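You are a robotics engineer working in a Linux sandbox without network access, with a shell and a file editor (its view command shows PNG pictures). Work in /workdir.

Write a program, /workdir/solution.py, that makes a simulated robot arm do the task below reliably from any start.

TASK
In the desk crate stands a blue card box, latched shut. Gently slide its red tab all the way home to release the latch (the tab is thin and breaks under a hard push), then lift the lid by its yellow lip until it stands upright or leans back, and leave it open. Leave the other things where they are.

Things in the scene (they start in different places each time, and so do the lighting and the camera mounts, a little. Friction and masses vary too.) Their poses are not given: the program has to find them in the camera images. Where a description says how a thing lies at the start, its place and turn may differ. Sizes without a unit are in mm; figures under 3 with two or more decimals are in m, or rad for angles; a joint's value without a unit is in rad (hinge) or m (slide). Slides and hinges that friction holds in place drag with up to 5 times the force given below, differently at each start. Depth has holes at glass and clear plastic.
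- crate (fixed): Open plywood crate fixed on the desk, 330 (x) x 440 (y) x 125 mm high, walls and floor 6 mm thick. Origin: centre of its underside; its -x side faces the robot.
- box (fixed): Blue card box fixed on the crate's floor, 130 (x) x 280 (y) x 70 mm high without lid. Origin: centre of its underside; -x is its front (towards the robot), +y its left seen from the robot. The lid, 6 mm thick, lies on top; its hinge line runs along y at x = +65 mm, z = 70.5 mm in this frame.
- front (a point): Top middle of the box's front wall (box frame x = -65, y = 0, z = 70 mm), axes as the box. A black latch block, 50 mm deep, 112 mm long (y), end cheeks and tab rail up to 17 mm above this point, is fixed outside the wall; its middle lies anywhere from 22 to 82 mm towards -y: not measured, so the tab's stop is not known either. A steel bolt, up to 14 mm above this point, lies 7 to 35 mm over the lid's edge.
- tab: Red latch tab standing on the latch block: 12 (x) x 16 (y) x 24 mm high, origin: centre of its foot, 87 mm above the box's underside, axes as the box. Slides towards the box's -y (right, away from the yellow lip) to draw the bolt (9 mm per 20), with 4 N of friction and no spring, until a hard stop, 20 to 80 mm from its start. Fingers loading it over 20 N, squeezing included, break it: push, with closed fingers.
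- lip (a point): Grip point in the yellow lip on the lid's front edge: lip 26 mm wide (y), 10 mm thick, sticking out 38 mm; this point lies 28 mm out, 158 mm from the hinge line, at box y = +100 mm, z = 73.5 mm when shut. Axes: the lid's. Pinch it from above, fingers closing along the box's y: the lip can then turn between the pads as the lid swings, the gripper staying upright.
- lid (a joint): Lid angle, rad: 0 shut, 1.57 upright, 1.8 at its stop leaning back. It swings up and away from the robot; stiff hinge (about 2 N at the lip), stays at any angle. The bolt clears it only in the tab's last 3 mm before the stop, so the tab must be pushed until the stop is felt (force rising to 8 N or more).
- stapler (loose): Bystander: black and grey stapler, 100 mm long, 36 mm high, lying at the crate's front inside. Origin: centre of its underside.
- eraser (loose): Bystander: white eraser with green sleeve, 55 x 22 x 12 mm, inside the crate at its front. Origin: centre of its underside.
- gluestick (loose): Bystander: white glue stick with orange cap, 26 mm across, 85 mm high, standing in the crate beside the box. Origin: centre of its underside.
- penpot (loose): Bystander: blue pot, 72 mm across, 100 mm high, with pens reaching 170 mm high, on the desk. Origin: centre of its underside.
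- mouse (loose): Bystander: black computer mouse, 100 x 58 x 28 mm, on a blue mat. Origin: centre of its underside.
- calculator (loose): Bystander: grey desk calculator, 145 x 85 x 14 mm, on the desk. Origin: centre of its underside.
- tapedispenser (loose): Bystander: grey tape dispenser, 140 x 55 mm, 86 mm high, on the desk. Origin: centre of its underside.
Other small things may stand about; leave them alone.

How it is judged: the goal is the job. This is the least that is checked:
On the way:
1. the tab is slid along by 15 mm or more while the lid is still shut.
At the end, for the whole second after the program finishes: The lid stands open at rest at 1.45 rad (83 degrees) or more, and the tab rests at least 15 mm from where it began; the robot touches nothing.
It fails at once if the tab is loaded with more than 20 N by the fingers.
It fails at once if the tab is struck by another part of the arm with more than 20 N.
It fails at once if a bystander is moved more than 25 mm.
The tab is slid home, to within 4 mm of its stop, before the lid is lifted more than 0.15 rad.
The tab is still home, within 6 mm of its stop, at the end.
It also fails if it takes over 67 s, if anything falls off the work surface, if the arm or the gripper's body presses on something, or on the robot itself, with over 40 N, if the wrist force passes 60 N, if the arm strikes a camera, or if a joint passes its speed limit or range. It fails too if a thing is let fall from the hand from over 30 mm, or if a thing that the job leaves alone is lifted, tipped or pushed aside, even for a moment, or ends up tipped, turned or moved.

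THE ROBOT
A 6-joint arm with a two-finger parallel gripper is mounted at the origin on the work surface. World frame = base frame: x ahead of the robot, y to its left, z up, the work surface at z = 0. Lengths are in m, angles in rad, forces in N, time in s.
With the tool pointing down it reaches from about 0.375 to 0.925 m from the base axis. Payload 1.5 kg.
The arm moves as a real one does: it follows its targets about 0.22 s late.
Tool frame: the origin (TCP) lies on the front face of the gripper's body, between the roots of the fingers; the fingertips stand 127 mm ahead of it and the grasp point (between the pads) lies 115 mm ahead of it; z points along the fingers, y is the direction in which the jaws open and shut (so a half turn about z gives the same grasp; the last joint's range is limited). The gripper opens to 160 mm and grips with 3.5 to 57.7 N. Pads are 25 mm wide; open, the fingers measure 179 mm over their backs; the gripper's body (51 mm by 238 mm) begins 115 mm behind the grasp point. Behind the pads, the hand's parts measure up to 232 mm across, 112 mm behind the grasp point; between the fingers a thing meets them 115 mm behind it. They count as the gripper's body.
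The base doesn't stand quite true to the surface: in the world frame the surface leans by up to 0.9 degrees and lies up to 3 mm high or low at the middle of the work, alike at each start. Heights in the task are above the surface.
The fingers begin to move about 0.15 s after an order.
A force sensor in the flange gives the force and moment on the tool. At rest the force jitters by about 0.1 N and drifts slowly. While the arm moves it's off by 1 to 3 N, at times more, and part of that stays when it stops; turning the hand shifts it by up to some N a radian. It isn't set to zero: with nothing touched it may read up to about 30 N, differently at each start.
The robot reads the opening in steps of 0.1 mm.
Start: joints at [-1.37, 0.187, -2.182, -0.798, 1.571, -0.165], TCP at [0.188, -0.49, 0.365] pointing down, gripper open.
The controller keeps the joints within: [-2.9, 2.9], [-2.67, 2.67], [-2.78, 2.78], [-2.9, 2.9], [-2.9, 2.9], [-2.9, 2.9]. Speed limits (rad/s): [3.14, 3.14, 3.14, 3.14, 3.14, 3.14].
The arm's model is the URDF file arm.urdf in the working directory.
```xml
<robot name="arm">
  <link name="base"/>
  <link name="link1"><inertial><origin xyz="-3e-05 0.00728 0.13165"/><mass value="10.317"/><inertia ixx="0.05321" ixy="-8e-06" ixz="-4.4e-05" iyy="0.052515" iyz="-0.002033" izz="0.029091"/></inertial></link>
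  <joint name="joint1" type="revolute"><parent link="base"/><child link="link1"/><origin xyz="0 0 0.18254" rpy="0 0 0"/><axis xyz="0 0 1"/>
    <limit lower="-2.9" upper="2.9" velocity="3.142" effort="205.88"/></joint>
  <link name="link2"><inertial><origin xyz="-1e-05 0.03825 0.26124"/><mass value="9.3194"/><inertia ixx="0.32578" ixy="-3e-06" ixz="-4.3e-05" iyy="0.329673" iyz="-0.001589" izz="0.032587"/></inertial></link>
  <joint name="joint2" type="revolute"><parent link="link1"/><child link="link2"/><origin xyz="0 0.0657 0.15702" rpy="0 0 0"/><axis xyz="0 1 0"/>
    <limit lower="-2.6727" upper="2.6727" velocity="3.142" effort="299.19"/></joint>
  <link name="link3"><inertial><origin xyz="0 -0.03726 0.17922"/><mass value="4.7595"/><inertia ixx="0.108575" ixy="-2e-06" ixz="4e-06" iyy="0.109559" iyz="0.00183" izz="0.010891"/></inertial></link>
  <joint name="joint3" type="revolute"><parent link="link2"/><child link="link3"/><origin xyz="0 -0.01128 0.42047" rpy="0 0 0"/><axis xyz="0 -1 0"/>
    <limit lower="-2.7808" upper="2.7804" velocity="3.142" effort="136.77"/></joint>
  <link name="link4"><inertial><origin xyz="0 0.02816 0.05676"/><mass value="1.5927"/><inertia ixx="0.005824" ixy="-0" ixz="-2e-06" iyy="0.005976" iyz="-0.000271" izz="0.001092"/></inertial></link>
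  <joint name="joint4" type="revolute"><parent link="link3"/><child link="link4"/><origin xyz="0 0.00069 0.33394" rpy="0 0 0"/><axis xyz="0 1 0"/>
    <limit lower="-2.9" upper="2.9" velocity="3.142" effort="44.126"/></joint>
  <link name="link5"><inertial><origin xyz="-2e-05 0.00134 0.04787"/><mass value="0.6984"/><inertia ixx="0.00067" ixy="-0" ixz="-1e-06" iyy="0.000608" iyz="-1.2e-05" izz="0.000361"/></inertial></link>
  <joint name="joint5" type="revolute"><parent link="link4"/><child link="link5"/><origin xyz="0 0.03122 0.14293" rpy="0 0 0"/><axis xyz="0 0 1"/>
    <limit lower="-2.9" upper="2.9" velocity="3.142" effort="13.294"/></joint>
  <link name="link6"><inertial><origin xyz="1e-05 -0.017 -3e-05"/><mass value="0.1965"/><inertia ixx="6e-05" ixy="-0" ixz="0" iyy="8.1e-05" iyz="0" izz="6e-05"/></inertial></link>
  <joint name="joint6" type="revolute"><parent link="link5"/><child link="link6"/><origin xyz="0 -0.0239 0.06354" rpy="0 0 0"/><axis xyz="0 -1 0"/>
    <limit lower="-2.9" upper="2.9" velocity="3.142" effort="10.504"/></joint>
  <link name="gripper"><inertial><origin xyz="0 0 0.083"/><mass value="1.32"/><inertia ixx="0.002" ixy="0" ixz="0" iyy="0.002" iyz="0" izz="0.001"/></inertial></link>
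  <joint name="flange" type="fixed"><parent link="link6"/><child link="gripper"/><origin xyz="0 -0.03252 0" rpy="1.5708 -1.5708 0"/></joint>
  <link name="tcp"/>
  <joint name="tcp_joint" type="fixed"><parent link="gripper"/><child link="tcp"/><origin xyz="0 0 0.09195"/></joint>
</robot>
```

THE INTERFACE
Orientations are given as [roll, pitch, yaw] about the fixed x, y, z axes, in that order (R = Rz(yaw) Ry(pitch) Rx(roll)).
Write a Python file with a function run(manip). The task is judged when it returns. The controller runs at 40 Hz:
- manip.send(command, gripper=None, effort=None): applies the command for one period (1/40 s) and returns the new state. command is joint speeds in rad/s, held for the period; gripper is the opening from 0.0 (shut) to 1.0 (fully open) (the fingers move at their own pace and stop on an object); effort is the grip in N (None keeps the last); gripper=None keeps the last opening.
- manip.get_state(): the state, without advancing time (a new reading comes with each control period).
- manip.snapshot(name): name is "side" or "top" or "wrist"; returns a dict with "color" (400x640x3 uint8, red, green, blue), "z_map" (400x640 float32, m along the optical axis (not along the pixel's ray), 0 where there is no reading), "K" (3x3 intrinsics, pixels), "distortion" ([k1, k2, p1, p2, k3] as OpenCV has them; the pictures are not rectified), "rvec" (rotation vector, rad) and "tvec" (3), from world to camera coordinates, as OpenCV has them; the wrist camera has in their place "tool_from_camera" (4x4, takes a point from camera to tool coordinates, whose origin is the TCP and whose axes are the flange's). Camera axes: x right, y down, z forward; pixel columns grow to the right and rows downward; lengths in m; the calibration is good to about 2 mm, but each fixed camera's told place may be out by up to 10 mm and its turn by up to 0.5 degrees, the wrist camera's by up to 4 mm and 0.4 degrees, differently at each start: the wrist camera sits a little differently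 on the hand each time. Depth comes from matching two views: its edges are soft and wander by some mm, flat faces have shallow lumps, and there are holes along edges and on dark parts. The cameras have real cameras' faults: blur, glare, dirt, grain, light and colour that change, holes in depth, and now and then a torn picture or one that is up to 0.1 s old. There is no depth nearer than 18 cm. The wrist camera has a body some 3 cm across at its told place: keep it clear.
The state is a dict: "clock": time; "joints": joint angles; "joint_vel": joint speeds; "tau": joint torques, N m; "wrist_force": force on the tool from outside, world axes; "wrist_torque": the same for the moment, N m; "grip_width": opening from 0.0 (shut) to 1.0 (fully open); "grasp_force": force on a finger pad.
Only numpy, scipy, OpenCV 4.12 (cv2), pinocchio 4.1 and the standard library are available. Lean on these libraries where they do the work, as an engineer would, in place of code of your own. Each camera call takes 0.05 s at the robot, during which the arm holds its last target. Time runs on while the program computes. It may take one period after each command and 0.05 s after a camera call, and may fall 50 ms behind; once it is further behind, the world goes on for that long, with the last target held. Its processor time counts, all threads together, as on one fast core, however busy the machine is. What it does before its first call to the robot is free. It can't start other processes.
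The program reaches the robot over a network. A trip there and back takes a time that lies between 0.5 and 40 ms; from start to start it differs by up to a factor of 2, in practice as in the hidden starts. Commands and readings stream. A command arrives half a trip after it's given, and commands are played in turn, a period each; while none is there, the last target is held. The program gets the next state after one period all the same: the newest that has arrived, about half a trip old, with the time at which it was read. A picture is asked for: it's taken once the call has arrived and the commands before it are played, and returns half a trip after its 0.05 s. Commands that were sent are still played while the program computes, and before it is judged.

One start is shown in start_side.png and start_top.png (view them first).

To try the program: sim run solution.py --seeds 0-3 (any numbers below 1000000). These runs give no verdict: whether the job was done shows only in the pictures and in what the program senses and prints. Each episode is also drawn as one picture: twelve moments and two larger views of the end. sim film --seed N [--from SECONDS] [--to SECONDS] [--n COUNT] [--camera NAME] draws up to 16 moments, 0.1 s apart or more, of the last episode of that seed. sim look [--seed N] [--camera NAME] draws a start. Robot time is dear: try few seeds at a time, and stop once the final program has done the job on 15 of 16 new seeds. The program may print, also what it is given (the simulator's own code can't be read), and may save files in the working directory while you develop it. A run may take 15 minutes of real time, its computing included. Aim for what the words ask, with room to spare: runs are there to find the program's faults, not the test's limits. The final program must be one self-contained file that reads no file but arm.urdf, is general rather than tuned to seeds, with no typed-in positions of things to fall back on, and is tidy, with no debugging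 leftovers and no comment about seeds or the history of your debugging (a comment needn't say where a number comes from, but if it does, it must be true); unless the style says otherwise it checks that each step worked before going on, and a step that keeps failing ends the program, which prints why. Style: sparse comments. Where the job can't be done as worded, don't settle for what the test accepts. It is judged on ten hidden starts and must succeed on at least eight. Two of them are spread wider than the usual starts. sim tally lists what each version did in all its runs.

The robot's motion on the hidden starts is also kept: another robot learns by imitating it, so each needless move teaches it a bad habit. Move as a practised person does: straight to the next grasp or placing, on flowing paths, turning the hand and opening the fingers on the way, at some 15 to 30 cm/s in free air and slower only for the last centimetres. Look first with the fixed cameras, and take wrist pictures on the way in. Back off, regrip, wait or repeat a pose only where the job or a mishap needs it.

View /workdir/start_side.png

View /workdir/start_top.png

```bash
cd /workdir; ls -la; sim --help; cat arm.urdf | head -50; nproc; python3 -V
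```

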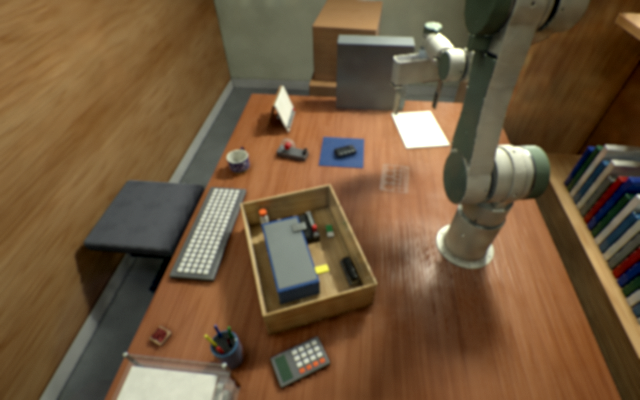

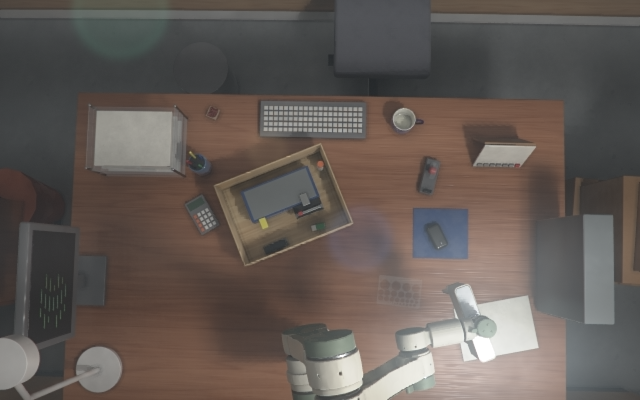

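```text
total 572
drwxr-xr-x  3 agent agent   4096 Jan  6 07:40 .
drwxr-xr-x 23 root  root    4096 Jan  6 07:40 ..
-rw-r--r--  1 agent agent   3054 Jan  1  1970 arm.urdf
drwxr-xr-x  2 agent agent   4096 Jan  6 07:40 pics
-rw-r--r--  1 agent agent 322540 Jan  1  1970 start_side.png
-rw-r--r--  1 agent agent 243599 Jan  1  1970 start_top.png
usage: sim [-h] {run,look,film,tally} ...

positional arguments:
  {run,look,film,tally}

options:
  -h, --help            show this help message and exit
<robot name="arm">
  <link name="base"/>
  <link name="link1"><inertial><origin xyz="-3e-05 0.00728 0.13165"/><mass value="10.317"/><inertia ixx="0.05321" ixy="-8e-06" ixz="-4.4e-05" iyy="0.052515" iyz="-0.002033" izz="0.029091"/></inertial></link>
  <joint name="joint1" type="revolute"><parent link="base"/><child link="link1"/><origin xyz="0 0 0.18254" rpy="0 0 0"/><axis xyz="0 0 1"/>
    <limit lower="-2.9" upper="2.9" velocity="3.142" effort="205.88"/></joint>
  <link name="link2"><inertial><origin xyz="-1e-05 0.03825 0.26124"/><mass value="9.3194"/><inertia ixx="0.32578" ixy="-3e-06" ixz="-4.3e-05" iyy="0.329673" iyz="-0.001589" izz="0.032587"/></inertial></link>
  <joint name="joint2" type="revolute"><parent link="link1"/><child link="link2"/><origin xyz="0 0.0657 0.15702" rpy="0 0 0"/><axis xyz="0 1 0"/>
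    <limit lower="-2.6727" upper="2.6727" velocity="3.142" effort="299.19"/></joint>
  <link name="link3"><inertial><origin xyz="0 -0.03726 0.17922"/><mass value="4.7595"/><inertia ixx="0.108575" ixy="-2e-06" ixz="4e-06" iyy="0.109559" iyz="0.00183" izz="0.010891"/></inertial></link>
  <joint name="joint3" type="revolute"><parent link="link2"/><child link="link3"/><origin xyz="0 -0.01128 0.42047" rpy="0 0 0"/><axis xyz="0 -1 0"/>
    <limit lower="-2.7808" upper="2.7804" velocity="3.142" effort="136.77"/></joint>
  <link name="link4"><inertial><origin xyz="0 0.02816 0.05676"/><mass value="1.5927"/><inertia ixx="0.005824" ixy="-0" ixz="-2e-06" iyy="0.005976" iyz="-0.000271" izz="0.001092"/></inertial></link>
  <joint name="joint4" type="revolute"><parent link="link3"/><child link="link4"/><origin xyz="0 0.00069 0.33394" rpy="0 0 0"/><axis xyz="0 1 0"/>
    <limit lower="-2.9" upper="2.9" velocity="3.142" effort="44.126"/></joint>
  <link name="link5"><inertial><origin xyz="-2e-05 0.00134 0.04787"/><mass value="0.6984"/><inertia ixx="0.00067" ixy="-0" ixz="-1e-06" iyy="0.000608" iyz="-1.2e-05" izz="0.000361"/></inertial></link>
  <joint name="joint5" type="revolute"><parent link="link4"/><child link="link5"/><origin xyz="0 0.03122 0.14293" rpy="0 0 0"/><axis xyz="0 0 1"/>
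    <limit lower="-2.9" upper="2.9" velocity="3.142" effort="13.294"/></joint>
  <link name="link6"><inertial><origin xyz="1e-05 -0.017 -3e-05"/><mass value="0.1965"/><inertia ixx="6e-05" ixy="-0" ixz="0" iyy="8.1e-05" iyz="0" izz="6e-05"/></inertial></link>
  <joint name="joint6" type="revolute"><parent link="link5"/><child link="link6"/><origin xyz="0 -0.0239 0.06354" rpy="0 0 0"/><axis xyz="0 -1 0"/>
    <limit lower="-2.9" upper="2.9" velocity="3.142" effort="10.504"/></joint>
  <link name="gripper"><inertial><origin xyz="0 0 0.083"/><mass value="1.32"/><inertia ixx="0.002" ixy="0" ixz="0" iyy="0.002" iyz="0" izz="0.001"/></inertial></link>
  <joint name="flange" type="fixed"><parent link="link6"/><child link="gripper"/><origin xyz="0 -0.03252 0" rpy="1.5708 -1.5708 0"/></joint>
  <link name="tcp"/>
  <joint name="tcp_joint" type="fixed"><parent link="gripper"/><child link="tcp"/><origin xyz="0 0 0.09195"/></joint>
</robot>4
Python 3.13.15
```

```bash
cd /workdir; for c in run look film tally; do sim $c --help; done; ls pics; sim look --seed 1 --camera wrist; sim look --seed 1 --camera top; sim look --seed 2
```

```text
usage: sim run [-h] [--seeds SEEDS] [--film] program

positional arguments:
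  program

options:
  -h, --help     show this help message and exit
  --seeds SEEDS
  --film
usage: sim look [-h] [--seed SEED] [--camera CAMERA]

options:
  -h, --help       show this help message and exit
  --seed SEED
  --camera CAMERA
usage: sim film [-h] [--seed SEED] [--from START] [--to STOP] [--n N]
                [--camera CAMERA]

options:
  -h, --help       show this help message and exit
  --seed SEED
  --from START
  --to STOP
  --n N
  --camera CAMERA
usage: sim tally [-h] [program]

positional arguments:
  program

options:
  -h, --help  show this help message and exit
picture: /workdir/pics/look_1.png
picture: /workdir/pics/look_2.png
picture: /workdir/pics/look_3.png
```

View /workdir/pics/look_1.png

View /workdir/pics/look_2.png

View /workdir/pics/look_3.png

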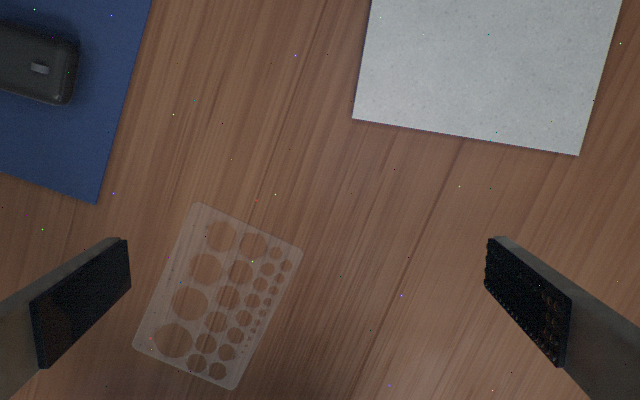

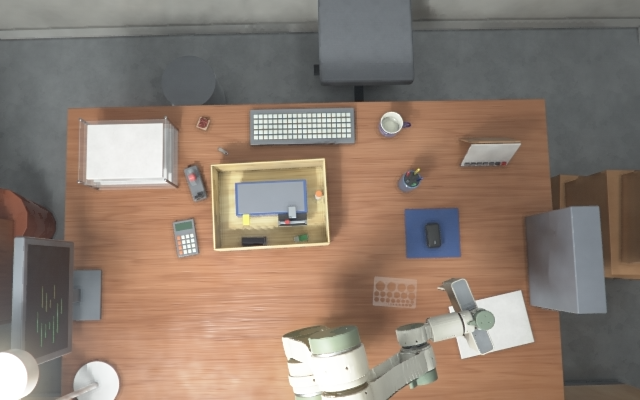

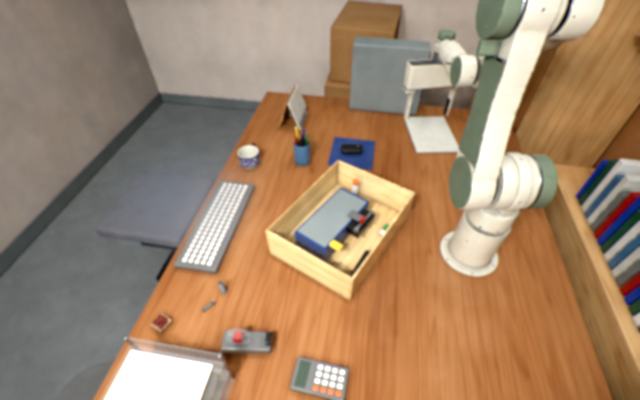

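```bash
cd /workdir; mkdir -p data dev; cat > dev/cap.py <<'E'
import pickle, time, os, glob
def run(manip):
    d={'state':manip.get_state()}
    for n in ['top','side','wrist']:
        d[n]=manip.snapshot(n)
    d['top2']=manip.snapshot('top')
    k=len(glob.glob('/workdir/data/cap_*'))
    fn='/workdir/data/cap_%d.pkl'%(time.time()*1000%1e9)
    pickle.dump(d,open(fn,'wb'))
    print(fn, d['state'], os.getcwd())
E
sim run dev/cap.py --seeds 0-7; ls data pics
```

```text
seed 0: ran (1.51 s)
  peaks (forces smoothed over 0.04 s; joint_speed as a share of its limit): {'wrist_N': 0.04, 'joint_speed': 0.0}
  printed:
    /workdir/data/cap_221301317.pkl {'clock': 0.0, 'joints': array([-1.37032025,  0.19249856, -2.18154885, -0.79194557,  1.57078224,
           -0.16523884]), 'joint_vel': array([ 0.0002214 , -0.00018737, -0.0002054 , -0.00071467, -0.00100099,
            0.00037283]), 'tau': array([ 3.78760707e-01, -3.19800282e+01,  2.15026573e+01, -4.96809313e+00,
            9.42466946e-03,  3.28963215e-03]), 'wrist_force': array([ 2.95147872,  5.343714  , -8.9297317 ]), 'wrist_torque': array([ 0.1728436 , -0.01808066,  0.04751782]), 'grasp_force': 0.0, 'grip_width': 0.9999249812453114} /workdir
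seed 1: ran (1.51 s)
  peaks (forces smoothed over 0.04 s; joint_speed as a share of its limit): {'wrist_N': 0.04, 'joint_speed': 0.0}
  printed:
    /workdir/data/cap_221301090.pkl {'clock': 0.0, 'joints': array([-1.37030193,  0.19251536, -2.18157441, -0.79196381,  1.57078742,
           -0.16519037]), 'joint_vel': array([-3.08111077e-04,  1.85895076e-04, -9.24608670e-05, -4.27850029e-04,
            4.72475517e-04,  1.04095101e-03]), 'tau': array([ 3.80546275e-01, -3.19908255e+01,  2.15067325e+01, -4.96687032e+00,
            1.85235276e-02,  7.66378588e-03]), 'wrist_force': array([ 0.70486527, -5.32891102, -2.30898162]), 'wrist_torque': array([0.02164172, 0.00657285, 0.00982586]), 'grasp_force': 0.0, 'grip_width': 0.9999249812453114} /workdir
seed 2: ran (1.51 s)
  peaks (forces smoothed over 0.04 s; joint_speed as a share of its limit): {'wrist_N': 0.04, 'joint_speed': 0.0}
  printed:
    /workdir/data/cap_221300714.pkl {'clock': 0.0, 'joints': array([-1.37027726,  0.19251598, -2.18156262, -0.79194728,  1.57076748,
           -0.16517567]), 'joint_vel': array([-0.0004036 , -0.00029218,  0.00104835, -0.00011971,  0.00010145,
           -0.00019021]), 'tau': array([ 3.78790287e-01, -3.19980836e+01,  2.15023355e+01, -4.96825728e+00,
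            1.01718078e-02, -5.93517990e-03]), 'wrist_force': array([-0.22361606, -1.83777   , -7.72568575]), 'wrist_torque': array([ 0.04610762, -0.11402246,  0.02742972]), 'grasp_force': 0.0, 'grip_width': 0.9999249812453114} /workdir
seed 3: ran (1.51 s)
  peaks (forces smoothed over 0.04 s; joint_speed as a share of its limit): {'wrist_N': 0.04, 'joint_speed': 0.0}
  printed:
    /workdir/data/cap_221301523.pkl {'clock': 0.0, 'joints': array([-1.37029504,  0.19251269, -2.18158092, -0.79194936,  1.57081208,
           -0.16520002]), 'joint_vel': array([-5.29701213e-04,  4.33498568e-04,  6.45212358e-04,  3.27159378e-05,
           -5.13790970e-04, -1.03918926e-05]), 'tau': array([ 3.71898720e-01, -3.20102779e+01,  2.15004805e+01, -4.95901956e+00,
            1.40573344e-02, -1.18476533e-03]), 'wrist_force': array([2.59358567, 0.14977471, 0.55512061]), 'wrist_torque': array([-0.0115377 , -0.03258278,  0.02792237]), 'grasp_force': 0.0, 'grip_width': 0.9999249812453114} /workdir
seed 4: ran (1.51 s)
  peaks (forces smoothed over 0.04 s; joint_speed as a share of its limit): {'wrist_N': 0.04, 'joint_speed': 0.0}
  printed:
    /workdir/data/cap_221304498.pkl {'clock': 0.0, 'joints': array([-1.37029761,  0.19251613, -2.1815678 , -0.79193467,  1.57079124,
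           -0.16520127]), 'joint_vel': array([-0.00024519,  0.00023224,  0.00034362, -0.00073777, -0.00071594,
            0.00055497]), 'tau': array([ 3.77354311e-01, -3.20044723e+01,  2.15004436e+01, -4.96499199e+00,
            2.80805672e-03, -4.50978406e-03]), 'wrist_force': array([-6.63653326, -0.70080051, -1.92368259]), 'wrist_torque': array([-0.03240872,  0.17921392,  0.06489476]), 'grasp_force': 0.0, 'grip_width': 0.9999249812453114} /workdir
seed 5: ran (1.51 s)
  peaks (forces smoothed over 0.04 s; joint_speed as a share of its limit): {'wrist_N': 0.04, 'joint_speed': 0.0}
  printed:
    /workdir/data/cap_221305107.pkl {'clock': 0.0, 'joints': array([-1.37029365,  0.1924967 , -2.18157256, -0.7919773 ,  1.57079472,
           -0.1652243 ]), 'joint_vel': array([ 4.65658532e-05,  8.59036711e-04,  1.88105359e-04, -1.07941216e-03,
           -1.26528123e-04,  3.60788122e-04]), 'tau': array([ 3.78168770e-01, -3.20195634e+01,  2.14921963e+01, -4.96119688e+00,
            5.98098914e-04,  3.82946528e-03]), 'wrist_force': array([ 1.08594362, -6.23547499, -1.26871679]), 'wrist_torque': array([-0.43884608, -0.0427961 , -0.1781614 ]), 'grasp_force': 0.0, 'grip_width': 0.9999249812453114} /workdir
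seed 6: ran (1.51 s)
  peaks (forces smoothed over 0.04 s; joint_speed as a share of its limit): {'wrist_N': 0.04, 'joint_speed': 0.0}
  printed:
    /workdir/data/cap_221305128.pkl {'clock': 0.0, 'joints': array([-1.3703219 ,  0.19249369, -2.18157322, -0.79195722,  1.57076139,
           -0.16517883]), 'joint_vel': array([-0.00057545,  0.00071109,  0.00061782, -0.00079823, -0.00060783,
            0.0006121 ]), 'tau': array([ 3.74793901e-01, -3.20053413e+01,  2.15017907e+01, -4.95727572e+00,
            1.80520297e-02,  3.67794098e-03]), 'wrist_force': array([-2.65355406,  7.21557476,  0.77602219]), 'wrist_torque': array([ 0.2205797 ,  0.09497018, -0.21186998]), 'grasp_force': 0.0, 'grip_width': 0.9999249812453114} /workdir
seed 7: ran (1.51 s)
  peaks (forces smoothed over 0.04 s; joint_speed as a share of its limit): {'wrist_N': 0.04, 'joint_speed': 0.0}
  printed:
    /workdir/data/cap_221305202.pkl {'clock': 0.0, 'joints': array([-1.37031518,  0.19251675, -2.18157713, -0.79198434,  1.57079139,
           -0.16521836]), 'joint_vel': array([-4.66844869e-04,  7.98389291e-05,  6.01872369e-04, -3.27022252e-04,
            2.72403807e-04, -6.97876855e-05]), 'tau': array([ 3.77140506e-01, -3.19960579e+01,  2.14951168e+01, -4.94942317e+00,
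            3.86260471e-03, -1.14548675e-02]), 'wrist_force': array([ 1.5370496 , -5.04802775,  0.51983839]), 'wrist_torque': array([-0.10920499, -0.04519033, -0.05853164]), 'grasp_force': 0.0, 'grip_width': 0.9999249812453114} /workdir
8 run
data:
cap_221300714.pkl
cap_221301090.pkl
cap_221301317.pkl
cap_221301523.pkl
cap_221304498.pkl
cap_221305107.pkl
cap_221305128.pkl
cap_221305202.pkl

pics:
look_1.png
look_2.png
look_3.png
```

```bash
cd /workdir; i=0; for f in 221301317 221301090 221300714 221301523 221304498 221305107 221305128 221305202; do mv data/cap_$f.pkl data/cap$i.pkl; i=$((i+1)); done
cat > dev/v.py <<'E'
import pickle, numpy as np, cv2
np.set_printoptions(precision=4,suppress=True)
def cloud(s):
    h,w=s['z_map'].shape
    uv=np.stack(np.meshgrid(np.arange(w),np.arange(h)),-1).astype(np.float32).reshape(-1,1,2)
    n=cv2.undistortPoints(uv,s['K'],np.array(s['distortion'])).reshape(h,w,2)
    P=np.dstack([n,np.ones((h,w))])*s['z_map'][...,None]
    R=cv2.Rodrigues(np.array(s['rvec']))[0]
    return (P-np.array(s['tvec']).ravel())@R
rows=[]
for i in range(8):
    d=pickle.load(open(f'data/cap{i}.pkl','rb'))
    if i<2:
        for n in ['top','side','wrist']:
            print(n,{k:v for k,v in d[n].items() if k not in('color','z_map')})
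        for n in ['top','side']:
            R=cv2.Rodrigues(np.array(d[n]['rvec']))[0]; print(-R.T@np.array(d[n]['tvec']))
    t=[]
    for n,(x,y) in (('top',(180,110)),('side',(220,140))):
        s=d[n];P=cloud(s)
        z=cv2.applyColorMap(np.clip((P[...,2]+.02)/.18*255,0,255).astype(np.uint8),cv2.COLORMAP_TURBO); z[s['z_map']==0]=0
        for im in (s['color'][...,::-1],z):
            t.append(cv2.resize(im[y:y+190,x:x+220],None,fx=2,fy=2,interpolation=cv2.INTER_NEAREST))
    rows.append(np.hstack(t))
cv2.imwrite('pics/a.png',np.vstack(rows[:4]));cv2.imwrite('pics/b.png',np.vstack(rows[4:]))
E
python3 dev/v.py
```

View /workdir/pics/a.png

View /workdir/pics/b.png

```text
top {'K': array([[471.7,   0. , 305.7],
       [  0. , 471.7, 223.4],
       [  0. ,   0. ,   1. ]]), 'distortion': array([-0.0166,  0.    ,  0.    ,  0.    ,  0.    ]), 'rvec': array([ 2.1775, -2.1995,  0.0786]), 'tvec': array([0.0133, 0.5173, 1.8589])}
side {'K': array([[337.1429,   0.    , 324.3571],
       [  0.    , 337.1429, 218.0714],
       [  0.    ,   0.    ,   1.    ]]), 'distortion': array([-0.015,  0.   ,  0.   ,  0.   ,  0.   ]), 'rvec': array([ 0.247 , -2.8944,  1.1136]), 'tvec': array([0.5042, 0.1136, 1.1609])}
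wrist {'K': array([[461.42,   0.  , 320.74],
       [  0.  , 461.4 , 205.12],
       [  0.  ,   0.  ,   1.  ]]), 'distortion': array([ 0.0055, -0.0467, -0.0002, -0.0003,  0.0321]), 'tool_from_camera': array([[-0.0009, -0.9758, -0.2185,  0.0696],
       [ 1.    , -0.0009,  0.0001,  0.0042],
       [-0.0002, -0.2185,  0.9758, -0.0715],
       [ 0.    ,  0.    ,  0.    ,  1.    ]])}
[0.3898 0.0158 1.8897]
[0.4143 0.7671 0.9245]
top {'K': array([[471.7,   0. , 305.7],
       [  0. , 471.7, 223.4],
       [  0. ,   0. ,   1. ]]), 'distortion': array([-0.0166,  0.    ,  0.    ,  0.    ,  0.    ]), 'rvec': array([ 2.1601, -2.2041,  0.0779]), 'tvec': array([0.0421, 0.5074, 1.8752])}
side {'K': array([[337.1429,   0.    , 324.3571],
       [  0.    , 337.1429, 218.0714],
       [  0.    ,   0.    ,   1.    ]]), 'distortion': array([-0.015,  0.   ,  0.   ,  0.   ,  0.   ]), 'rvec': array([ 0.1752, -2.8893,  1.1019]), 'tvec': array([0.5068, 0.0842, 1.1832])}
wrist {'K': array([[461.42,   0.  , 320.74],
       [  0.  , 461.4 , 205.12],
       [  0.  ,   0.  ,   1.  ]]), 'distortion': array([ 0.0055, -0.0467, -0.0002, -0.0003,  0.0321]), 'tool_from_camera': array([[-0.0009, -0.9758, -0.2185,  0.0696],
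       [ 1.    , -0.0009,  0.0001,  0.0042],
       [-0.0002, -0.2185,  0.9758, -0.0715],
       [ 0.    ,  0.    ,  0.    ,  1.    ]])}
[0.3676 0.0279 1.9078]
[0.4141 0.7811 0.9393]
```

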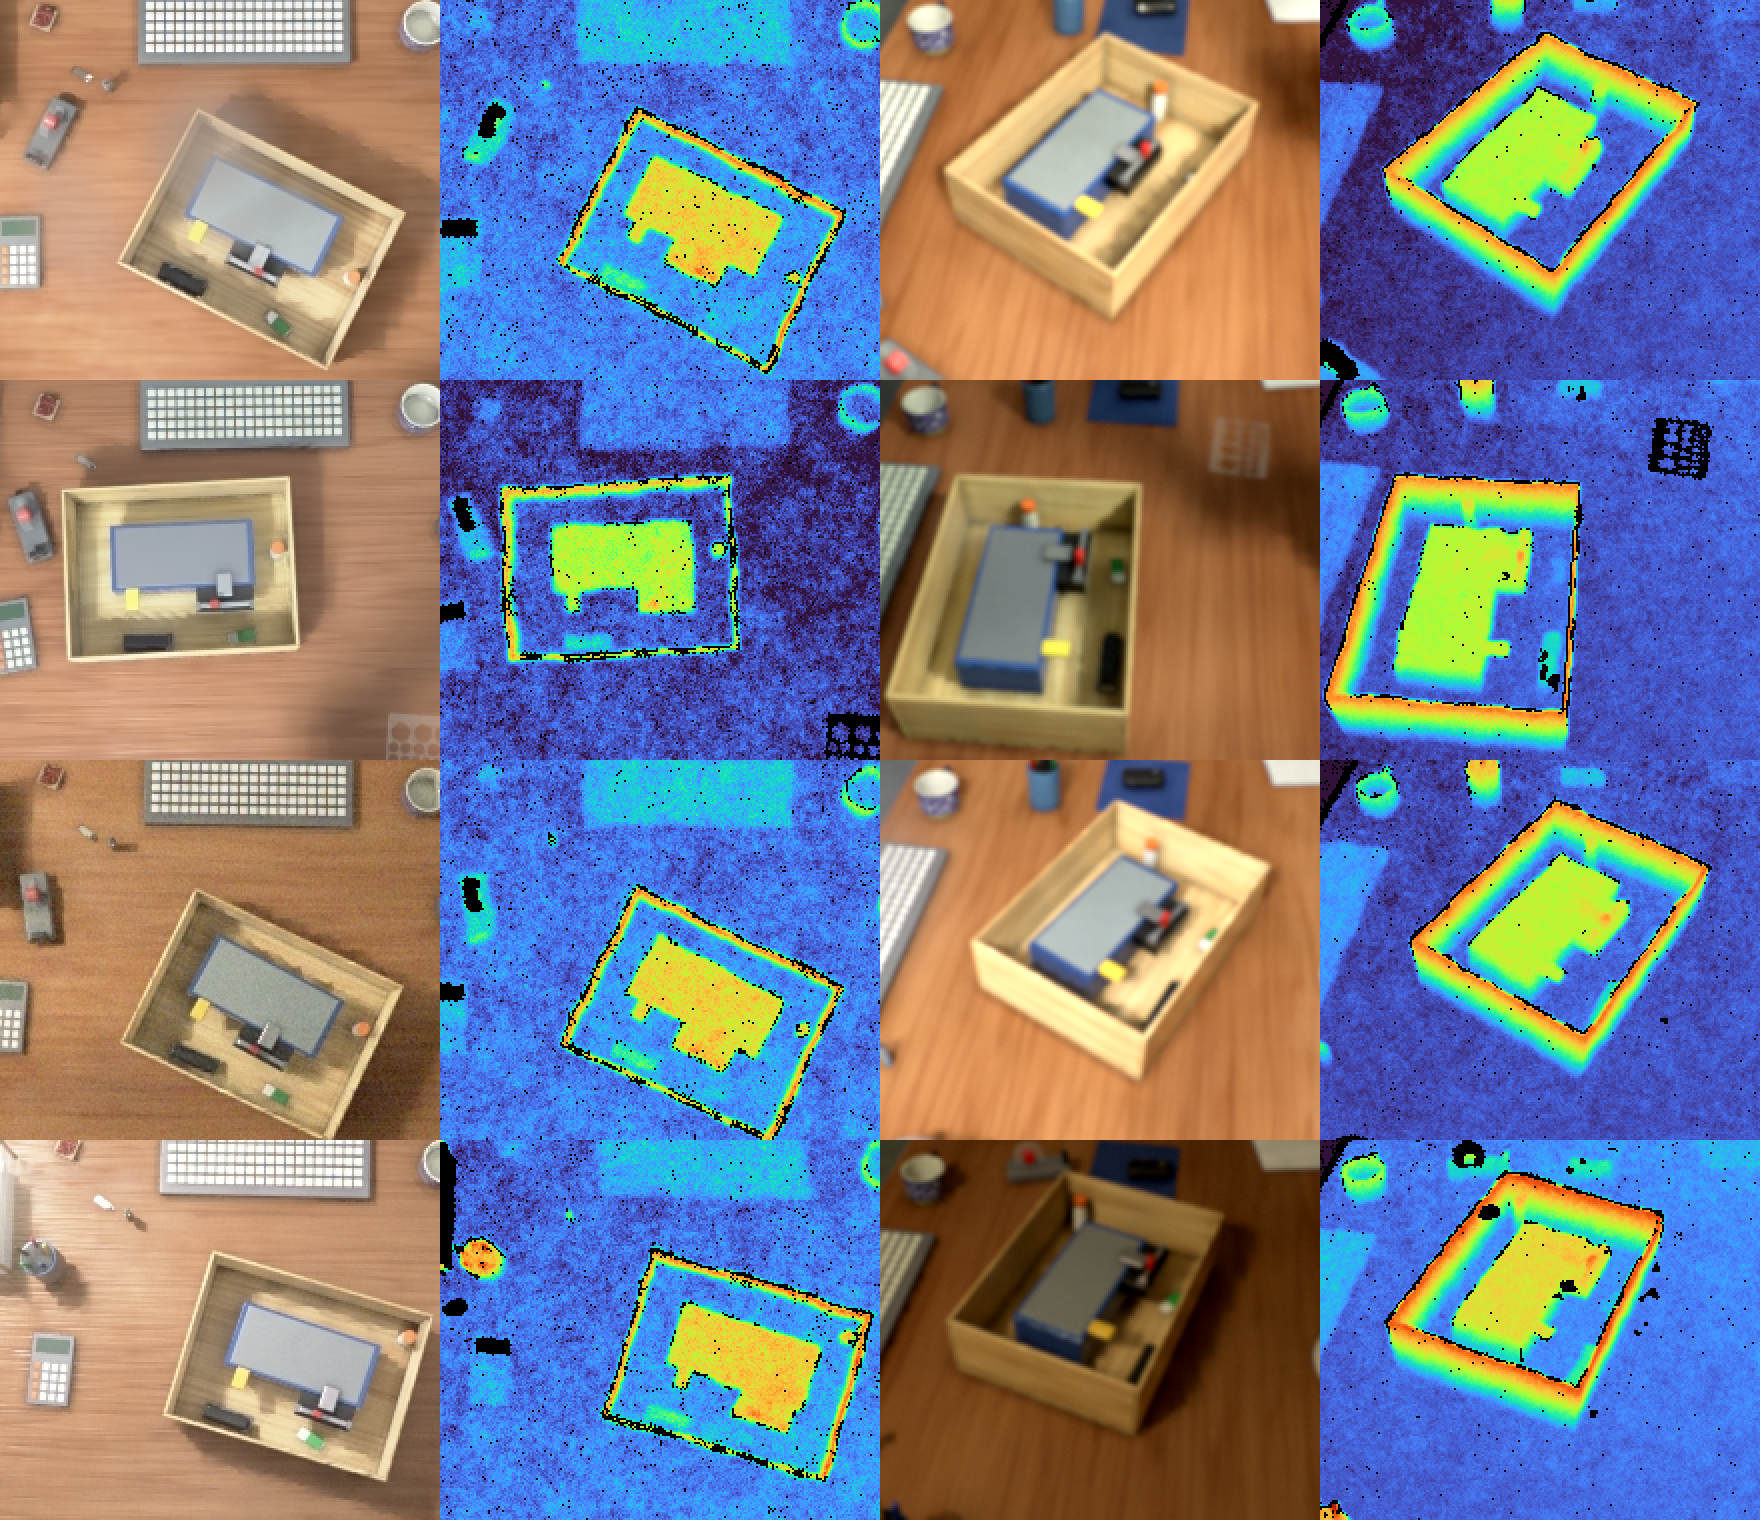

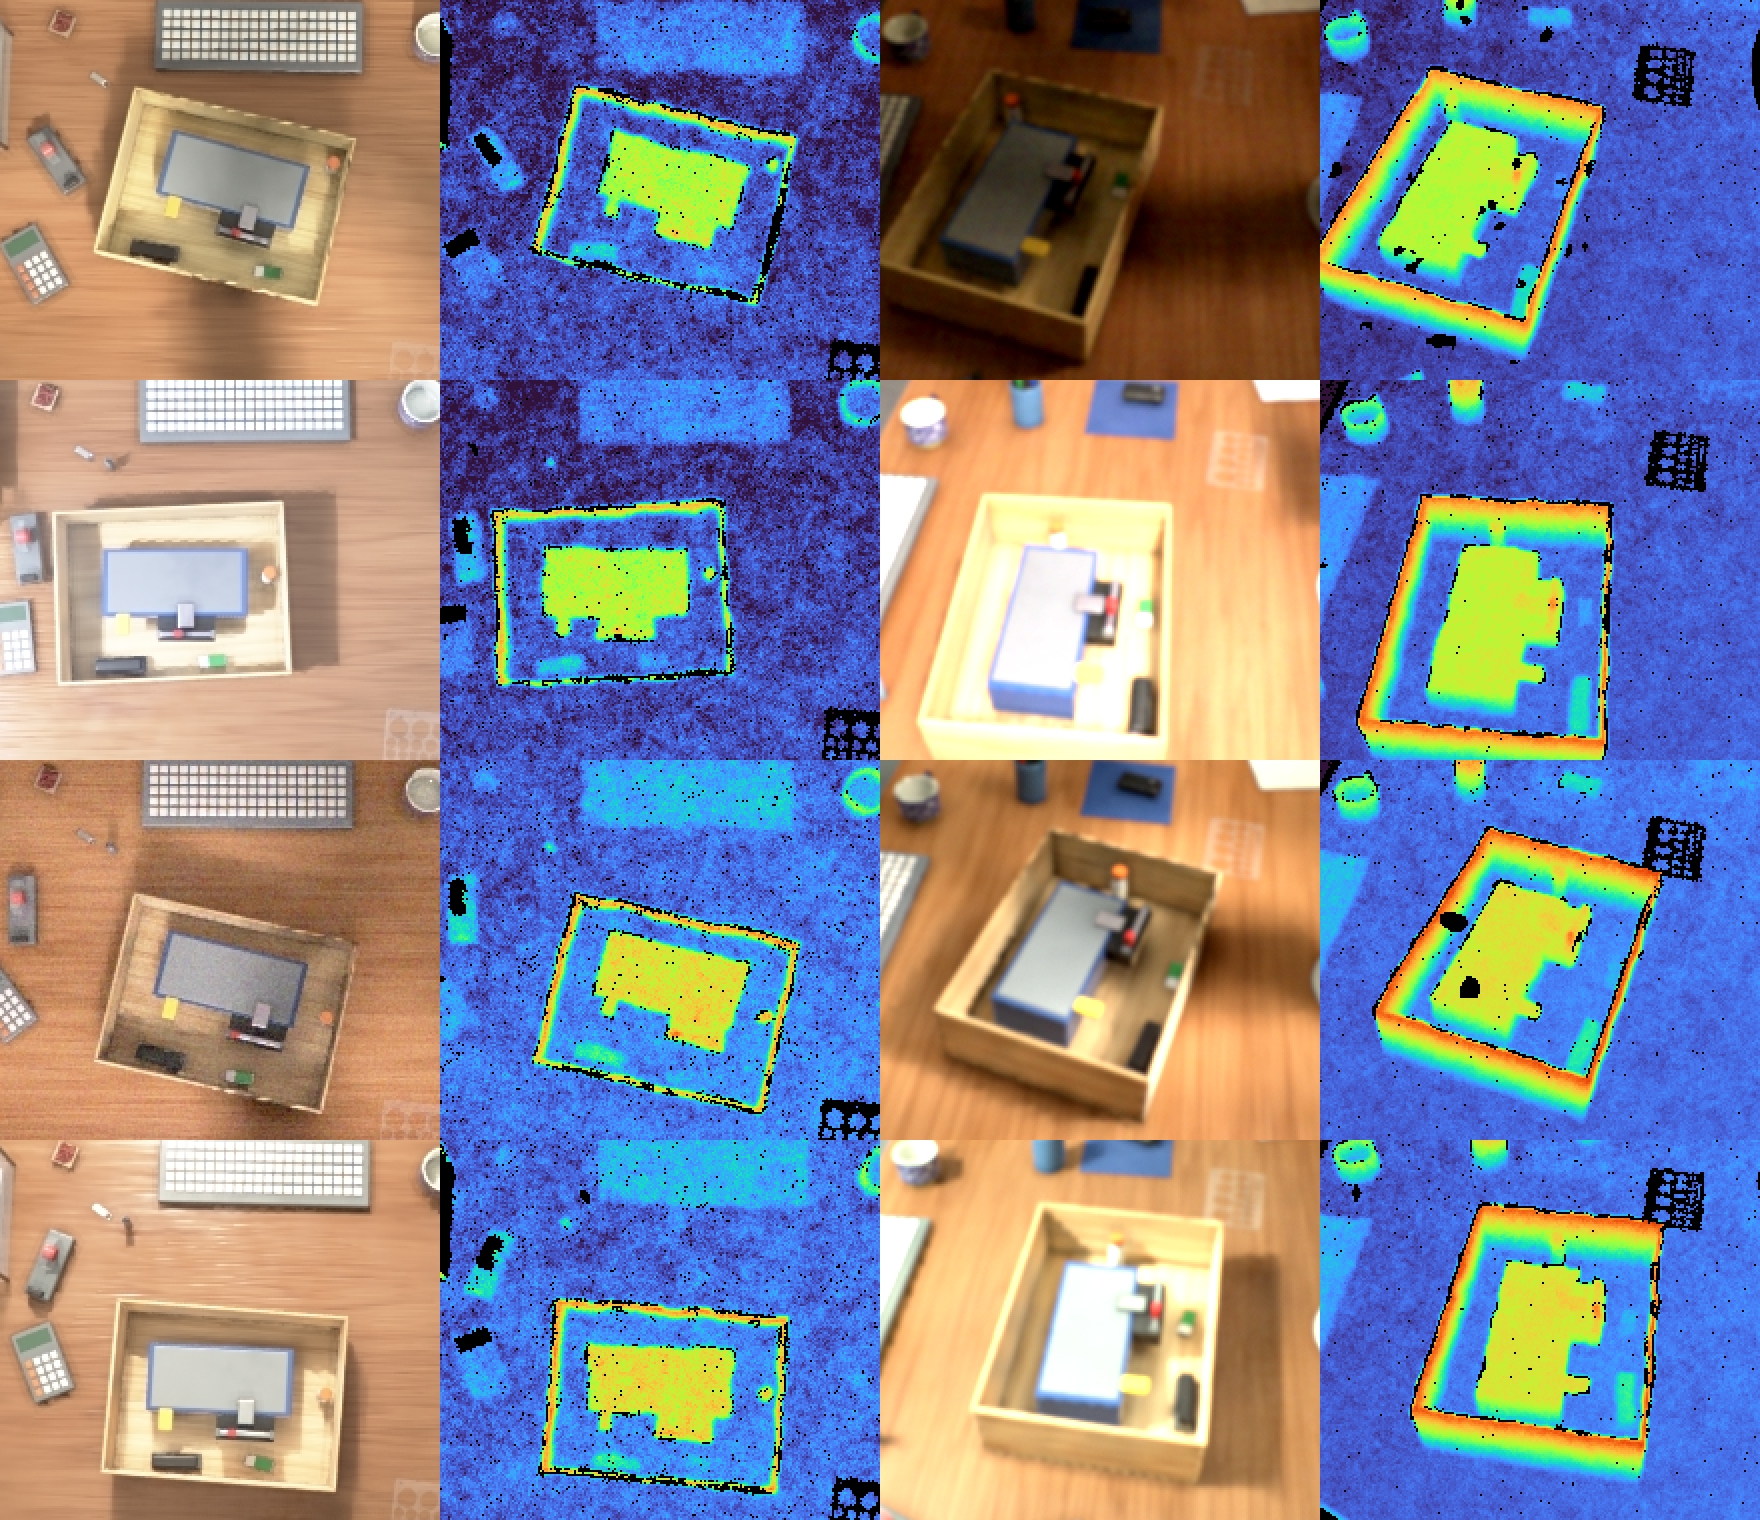

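```bash
cd /workdir; cat > dev/base.py <<'E'
import cv2
import numpy as np
import pinocchio as pin
import pickle, time
cv2.setNumThreads(1)
DT=1/40
MODEL=pin.buildModelFromUrdf('arm.urdf'); DATA=MODEL.createData(); TCP=MODEL.getFrameId('tcp')
def fk(q):
    pin.framesForwardKinematics(MODEL,DATA,np.asarray(q)); return DATA.oMf[TCP].homogeneous.copy()
def down(yaw):
    c,s=np.cos(yaw),np.sin(yaw); return np.array([[c,s,0],[s,-c,0],[0,0,-1.]])
def ik(q,tip,R):
    q=q.copy(); p=tip-R[:,2]*0.127
    for _ in range(20):
        T=fk(q); e=np.r_[p-T[:3,3],pin.log3(R@T[:3,:3].T)]
        if np.abs(e).max()<1e-7: break
        q+=np.linalg.solve(pin.computeFrameJacobian(MODEL,DATA,q,TCP,pin.LOCAL_WORLD_ALIGNED),e)
    return q
def rays(s):
    h,w=s['z_map'].shape
    uv=np.stack(np.meshgrid(np.arange(w),np.arange(h)),-1).astype(np.float32).reshape(-1,1,2)
    n=cv2.undistortPoints(uv,s['K'],np.array(s['distortion'])).reshape(h,w,2)
    return np.dstack([n,np.ones((h,w),np.float32)])
def cloud(s):
    P=(rays(s)*s['z_map'][...,None])[s['z_map']>0]
    R=cv2.Rodrigues(np.array(s['rvec']))[0]
    return (P-np.array(s['tvec']).ravel())@R
CELL=.005; LO=np.array([.15,-.65]); SH=(180,260)
def coarse(shots):
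    votes=np.zeros(SH,np.float32)
    for s in shots:
        P=cloud(s); ij=((P[:,:2]-LO)/CELL).round().astype(int)
        ok=(ij>=0).all(1)&(ij<SH).all(1); P,ij=P[ok],ij[ok]
        A=np.c_[P[:,:2],np.ones(len(P))]; h=P[:,2]
        for tol in (.03,.012,.008):
            m=np.flatnonzero(np.abs(h)<tol)[::7]; h=P[:,2]-A@np.linalg.lstsq(A[m],P[m,2],rcond=None)[0]
        k=ij[:,0]*SH[1]+ij[:,1]
        n=np.bincount(k,minlength=votes.size); v=np.bincount(k,np.where(np.abs(h-.084)<.018,1.,-1.),votes.size)
        votes+=(v/np.maximum(n,1)).reshape(SH)
    votes/=len(shots)
    g=np.arange(-36,37)*CELL; X,Y=np.meshgrid(g,g,indexing='ij'); best=(-9,)
    for yaw in np.radians(np.arange(-70,71,2.5)):
        x=X*np.cos(yaw)+Y*np.sin(yaw); y=-X*np.sin(yaw)+Y*np.cos(yaw)
        d=np.maximum(np.abs(x)-.065,np.abs(y)-.14)
        ins=d<0; out=(d>0)&(d<.02)&~((x<-.06)&(y<.04))
        t=(ins/ins.sum()-out/out.sum()).astype(np.float32)
        _,v,_,(j,i)=cv2.minMaxLoc(cv2.filter2D(votes,-1,t,borderType=cv2.BORDER_CONSTANT))
        if v>best[0]: best=(v,LO+CELL*np.array([i,j]),yaw)
    return best
E
cat > dev/t1.py <<'E'
exec(open('dev/base.py').read())
for i in range(8):
    d=pickle.load(open(f'data/cap{i}.pkl','rb'))
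    t=time.process_time(); r=coarse([d['top'],d['side']]); t=time.process_time()-t
    print(i,r,t,coarse([d['top']]),coarse([d['side']]))
print(fk(d['state']['joints']), fk([-1.37, 0.187, -2.182, -0.798, 1.571, -0.165]))
print(pin.computeGeneralizedGravity(MODEL,DATA,d['state']['joints']))
E
python3 dev/t1.py
cat dev/base.py > dev/p1.py; cat >> dev/p1.py <<'E'
def run(manip):
    st=manip.get_state(); log=[]; shots=[]
    sc,c,yaw=coarse([manip.snapshot('top'),manip.snapshot('side')])
    st=manip.get_state()
    qt=st['joints'].copy(); T=fk(qt); cur=[T[:3,3]+T[:3,2]*.127,T[:3,:3]]
    def step(p,R,g=None):
        nonlocal qt,st
        q=ik(qt,p,R); st=manip.send((q-qt)/DT,gripper=g); qt=q; log.append((qt.copy(),st))
    def shot(tag):
        a=manip.get_state(); s=manip.snapshot('wrist'); shots.append((tag,a,s,manip.get_state(),len(log)))
    def move(p,R,dur,g=None,at=()):
        n=int(dur/DT); w=pin.log3(R@cur[1].T)
        for k in range(1,n+1):
            u=k/n; s=u**3*(10-15*u+6*u*u)
            step(cur[0]+(p-cur[0])*s,pin.exp3(w*s)@cur[1],g)
            if k in at: shot('mv')
        cur[:]=p,R
    R=down(yaw); B=lambda x,y,z: np.array([c[0]+x*np.cos(yaw)-y*np.sin(yaw),c[1]+x*np.sin(yaw)+y*np.cos(yaw),z])
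    shot('start')
    move(B(-.08,0,.24),R,3,0.,at=(80,95,105)); move(*cur,.6); shot('s24')
    move(B(-.1,0,.18),R,.8); move(*cur,.6); shot('s18')
    move(B(-.1,0,.14),R,.6); move(*cur,.6); shot('s14')
    fn='data/p1_%d.pkl'%(time.time()*1000%1e9); pickle.dump(dict(log=log,shots=shots,c=c,yaw=yaw),open(fn,'wb')); print(fn)
E
sim run dev/p1.py --seeds 0-2
```

```text
0 (1.2885901927947998, array([ 0.535, -0.015]), np.float64(-0.4363323129985824)) 0.767242207 (1.6695808172225952, array([ 0.535, -0.015]), np.float64(-0.4799655442984406)) (0.9757433533668518, array([ 0.53, -0.02]), np.float64(-0.4363323129985824))
1 (1.246309757232666, array([0.615, 0.16 ]), np.float64(0.0)) 0.7073916119999999 (1.6353225708007812, array([0.61, 0.17]), np.float64(0.0)) (1.3072201013565063, array([0.62, 0.14]), np.float64(0.0))
2 (1.3126140832901, array([ 0.505, -0.015]), np.float64(-0.4363323129985824)) 0.6989713759999998 (1.6580041646957397, array([ 0.505, -0.02 ]), np.float64(-0.4363323129985824)) (0.9880927205085754, array([ 0.51 , -0.015]), np.float64(-0.4363323129985824))
3 (1.2950078248977661, array([ 0.52, -0.07]), np.float64(-0.30543261909900765)) 0.6832433029999994 (1.6687452793121338, array([ 0.52 , -0.075]), np.float64(-0.30543261909900765)) (0.9955040216445923, array([ 0.52 , -0.065]), np.float64(-0.30543261909900765))
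4 (1.3496421575546265, array([0.61 , 0.065]), np.float64(-0.2617993877991494)) 0.6897353670000008 (1.5530866384506226, array([0.61, 0.07]), np.float64(-0.2617993877991494)) (1.1663333177566528, array([0.615, 0.065]), np.float64(-0.2181661564992912))
5 (1.5318365097045898, array([0.555, 0.16 ]), np.float64(0.0)) 0.6783023700000008 (1.6892521381378174, array([0.555, 0.16 ]), np.float64(0.0)) (1.3957302570343018, array([0.565, 0.16 ]), np.float64(0.08726646259971647))
6 (1.3092597723007202, array([0.535, 0.05 ]), np.float64(-0.2181661564992912)) 0.6763911809999996 (1.634194254875183, array([0.535, 0.045]), np.float64(-0.2617993877991494)) (1.0799638032913208, array([0.545, 0.05 ]), np.float64(-0.1308996938995747))
7 (1.4893712997436523, array([0.49 , 0.095]), np.float64(0.0)) 0.6724032989999991 (1.7327901124954224, array([0.485, 0.095]), np.float64(0.0)) (1.2688926458358765, array([0.49 , 0.095]), np.float64(0.0))
[[ 0.35758663 -0.93387725 -0.00225428  0.18757498]
 [-0.93381329 -0.3575889   0.01108671 -0.489545  ]
 [-0.01115974 -0.00185938 -0.999936    0.36124607]
 [ 0.          0.          0.          1.        ]] [[ 3.57689613e-01 -9.33840519e-01  1.62388639e-04  1.87880190e-01]
 [-9.33840518e-01 -3.57689570e-01  2.41517441e-04 -4.90072184e-01]
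 [-1.67454050e-04 -2.38033371e-04 -9.99999958e-01  3.65152068e-01]
 [ 0.00000000e+00  0.00000000e+00  0.00000000e+00  1.00000000e+00]]
[ 1.66533454e-16 -3.10449218e+01  1.97150620e+01 -5.24408524e+00
 -1.32878812e-04 -1.51861860e-07]
seed 0: ran (8.04 s, 0.17 s of it while the program computed)
  peaks (forces smoothed over 0.04 s; joint_speed as a share of its limit): {'wrist_N': 1.52, 'joint_speed': 0.28}
  printed:
    data/p1_221390514.pkl
seed 1: ran (8.02 s, 0.16 s of it while the program computed)
  peaks (forces smoothed over 0.04 s; joint_speed as a share of its limit): {'wrist_N': 1.86, 'joint_speed': 0.36}
  printed:
    data/p1_221390475.pkl
seed 2: ran (8.03 s, 0.16 s of it while the program computed)
  peaks (forces smoothed over 0.04 s; joint_speed as a share of its limit): {'wrist_N': 1.47, 'joint_speed': 0.28}
  printed:
    data/p1_221390546.pkl
seed 0 drawn, picture: /workdir/pics/film_11_0.png
seed 1 drawn, picture: /workdir/pics/film_11_1.png
seed 2 drawn, picture: /workdir/pics/film_11_2.png
3 run
```

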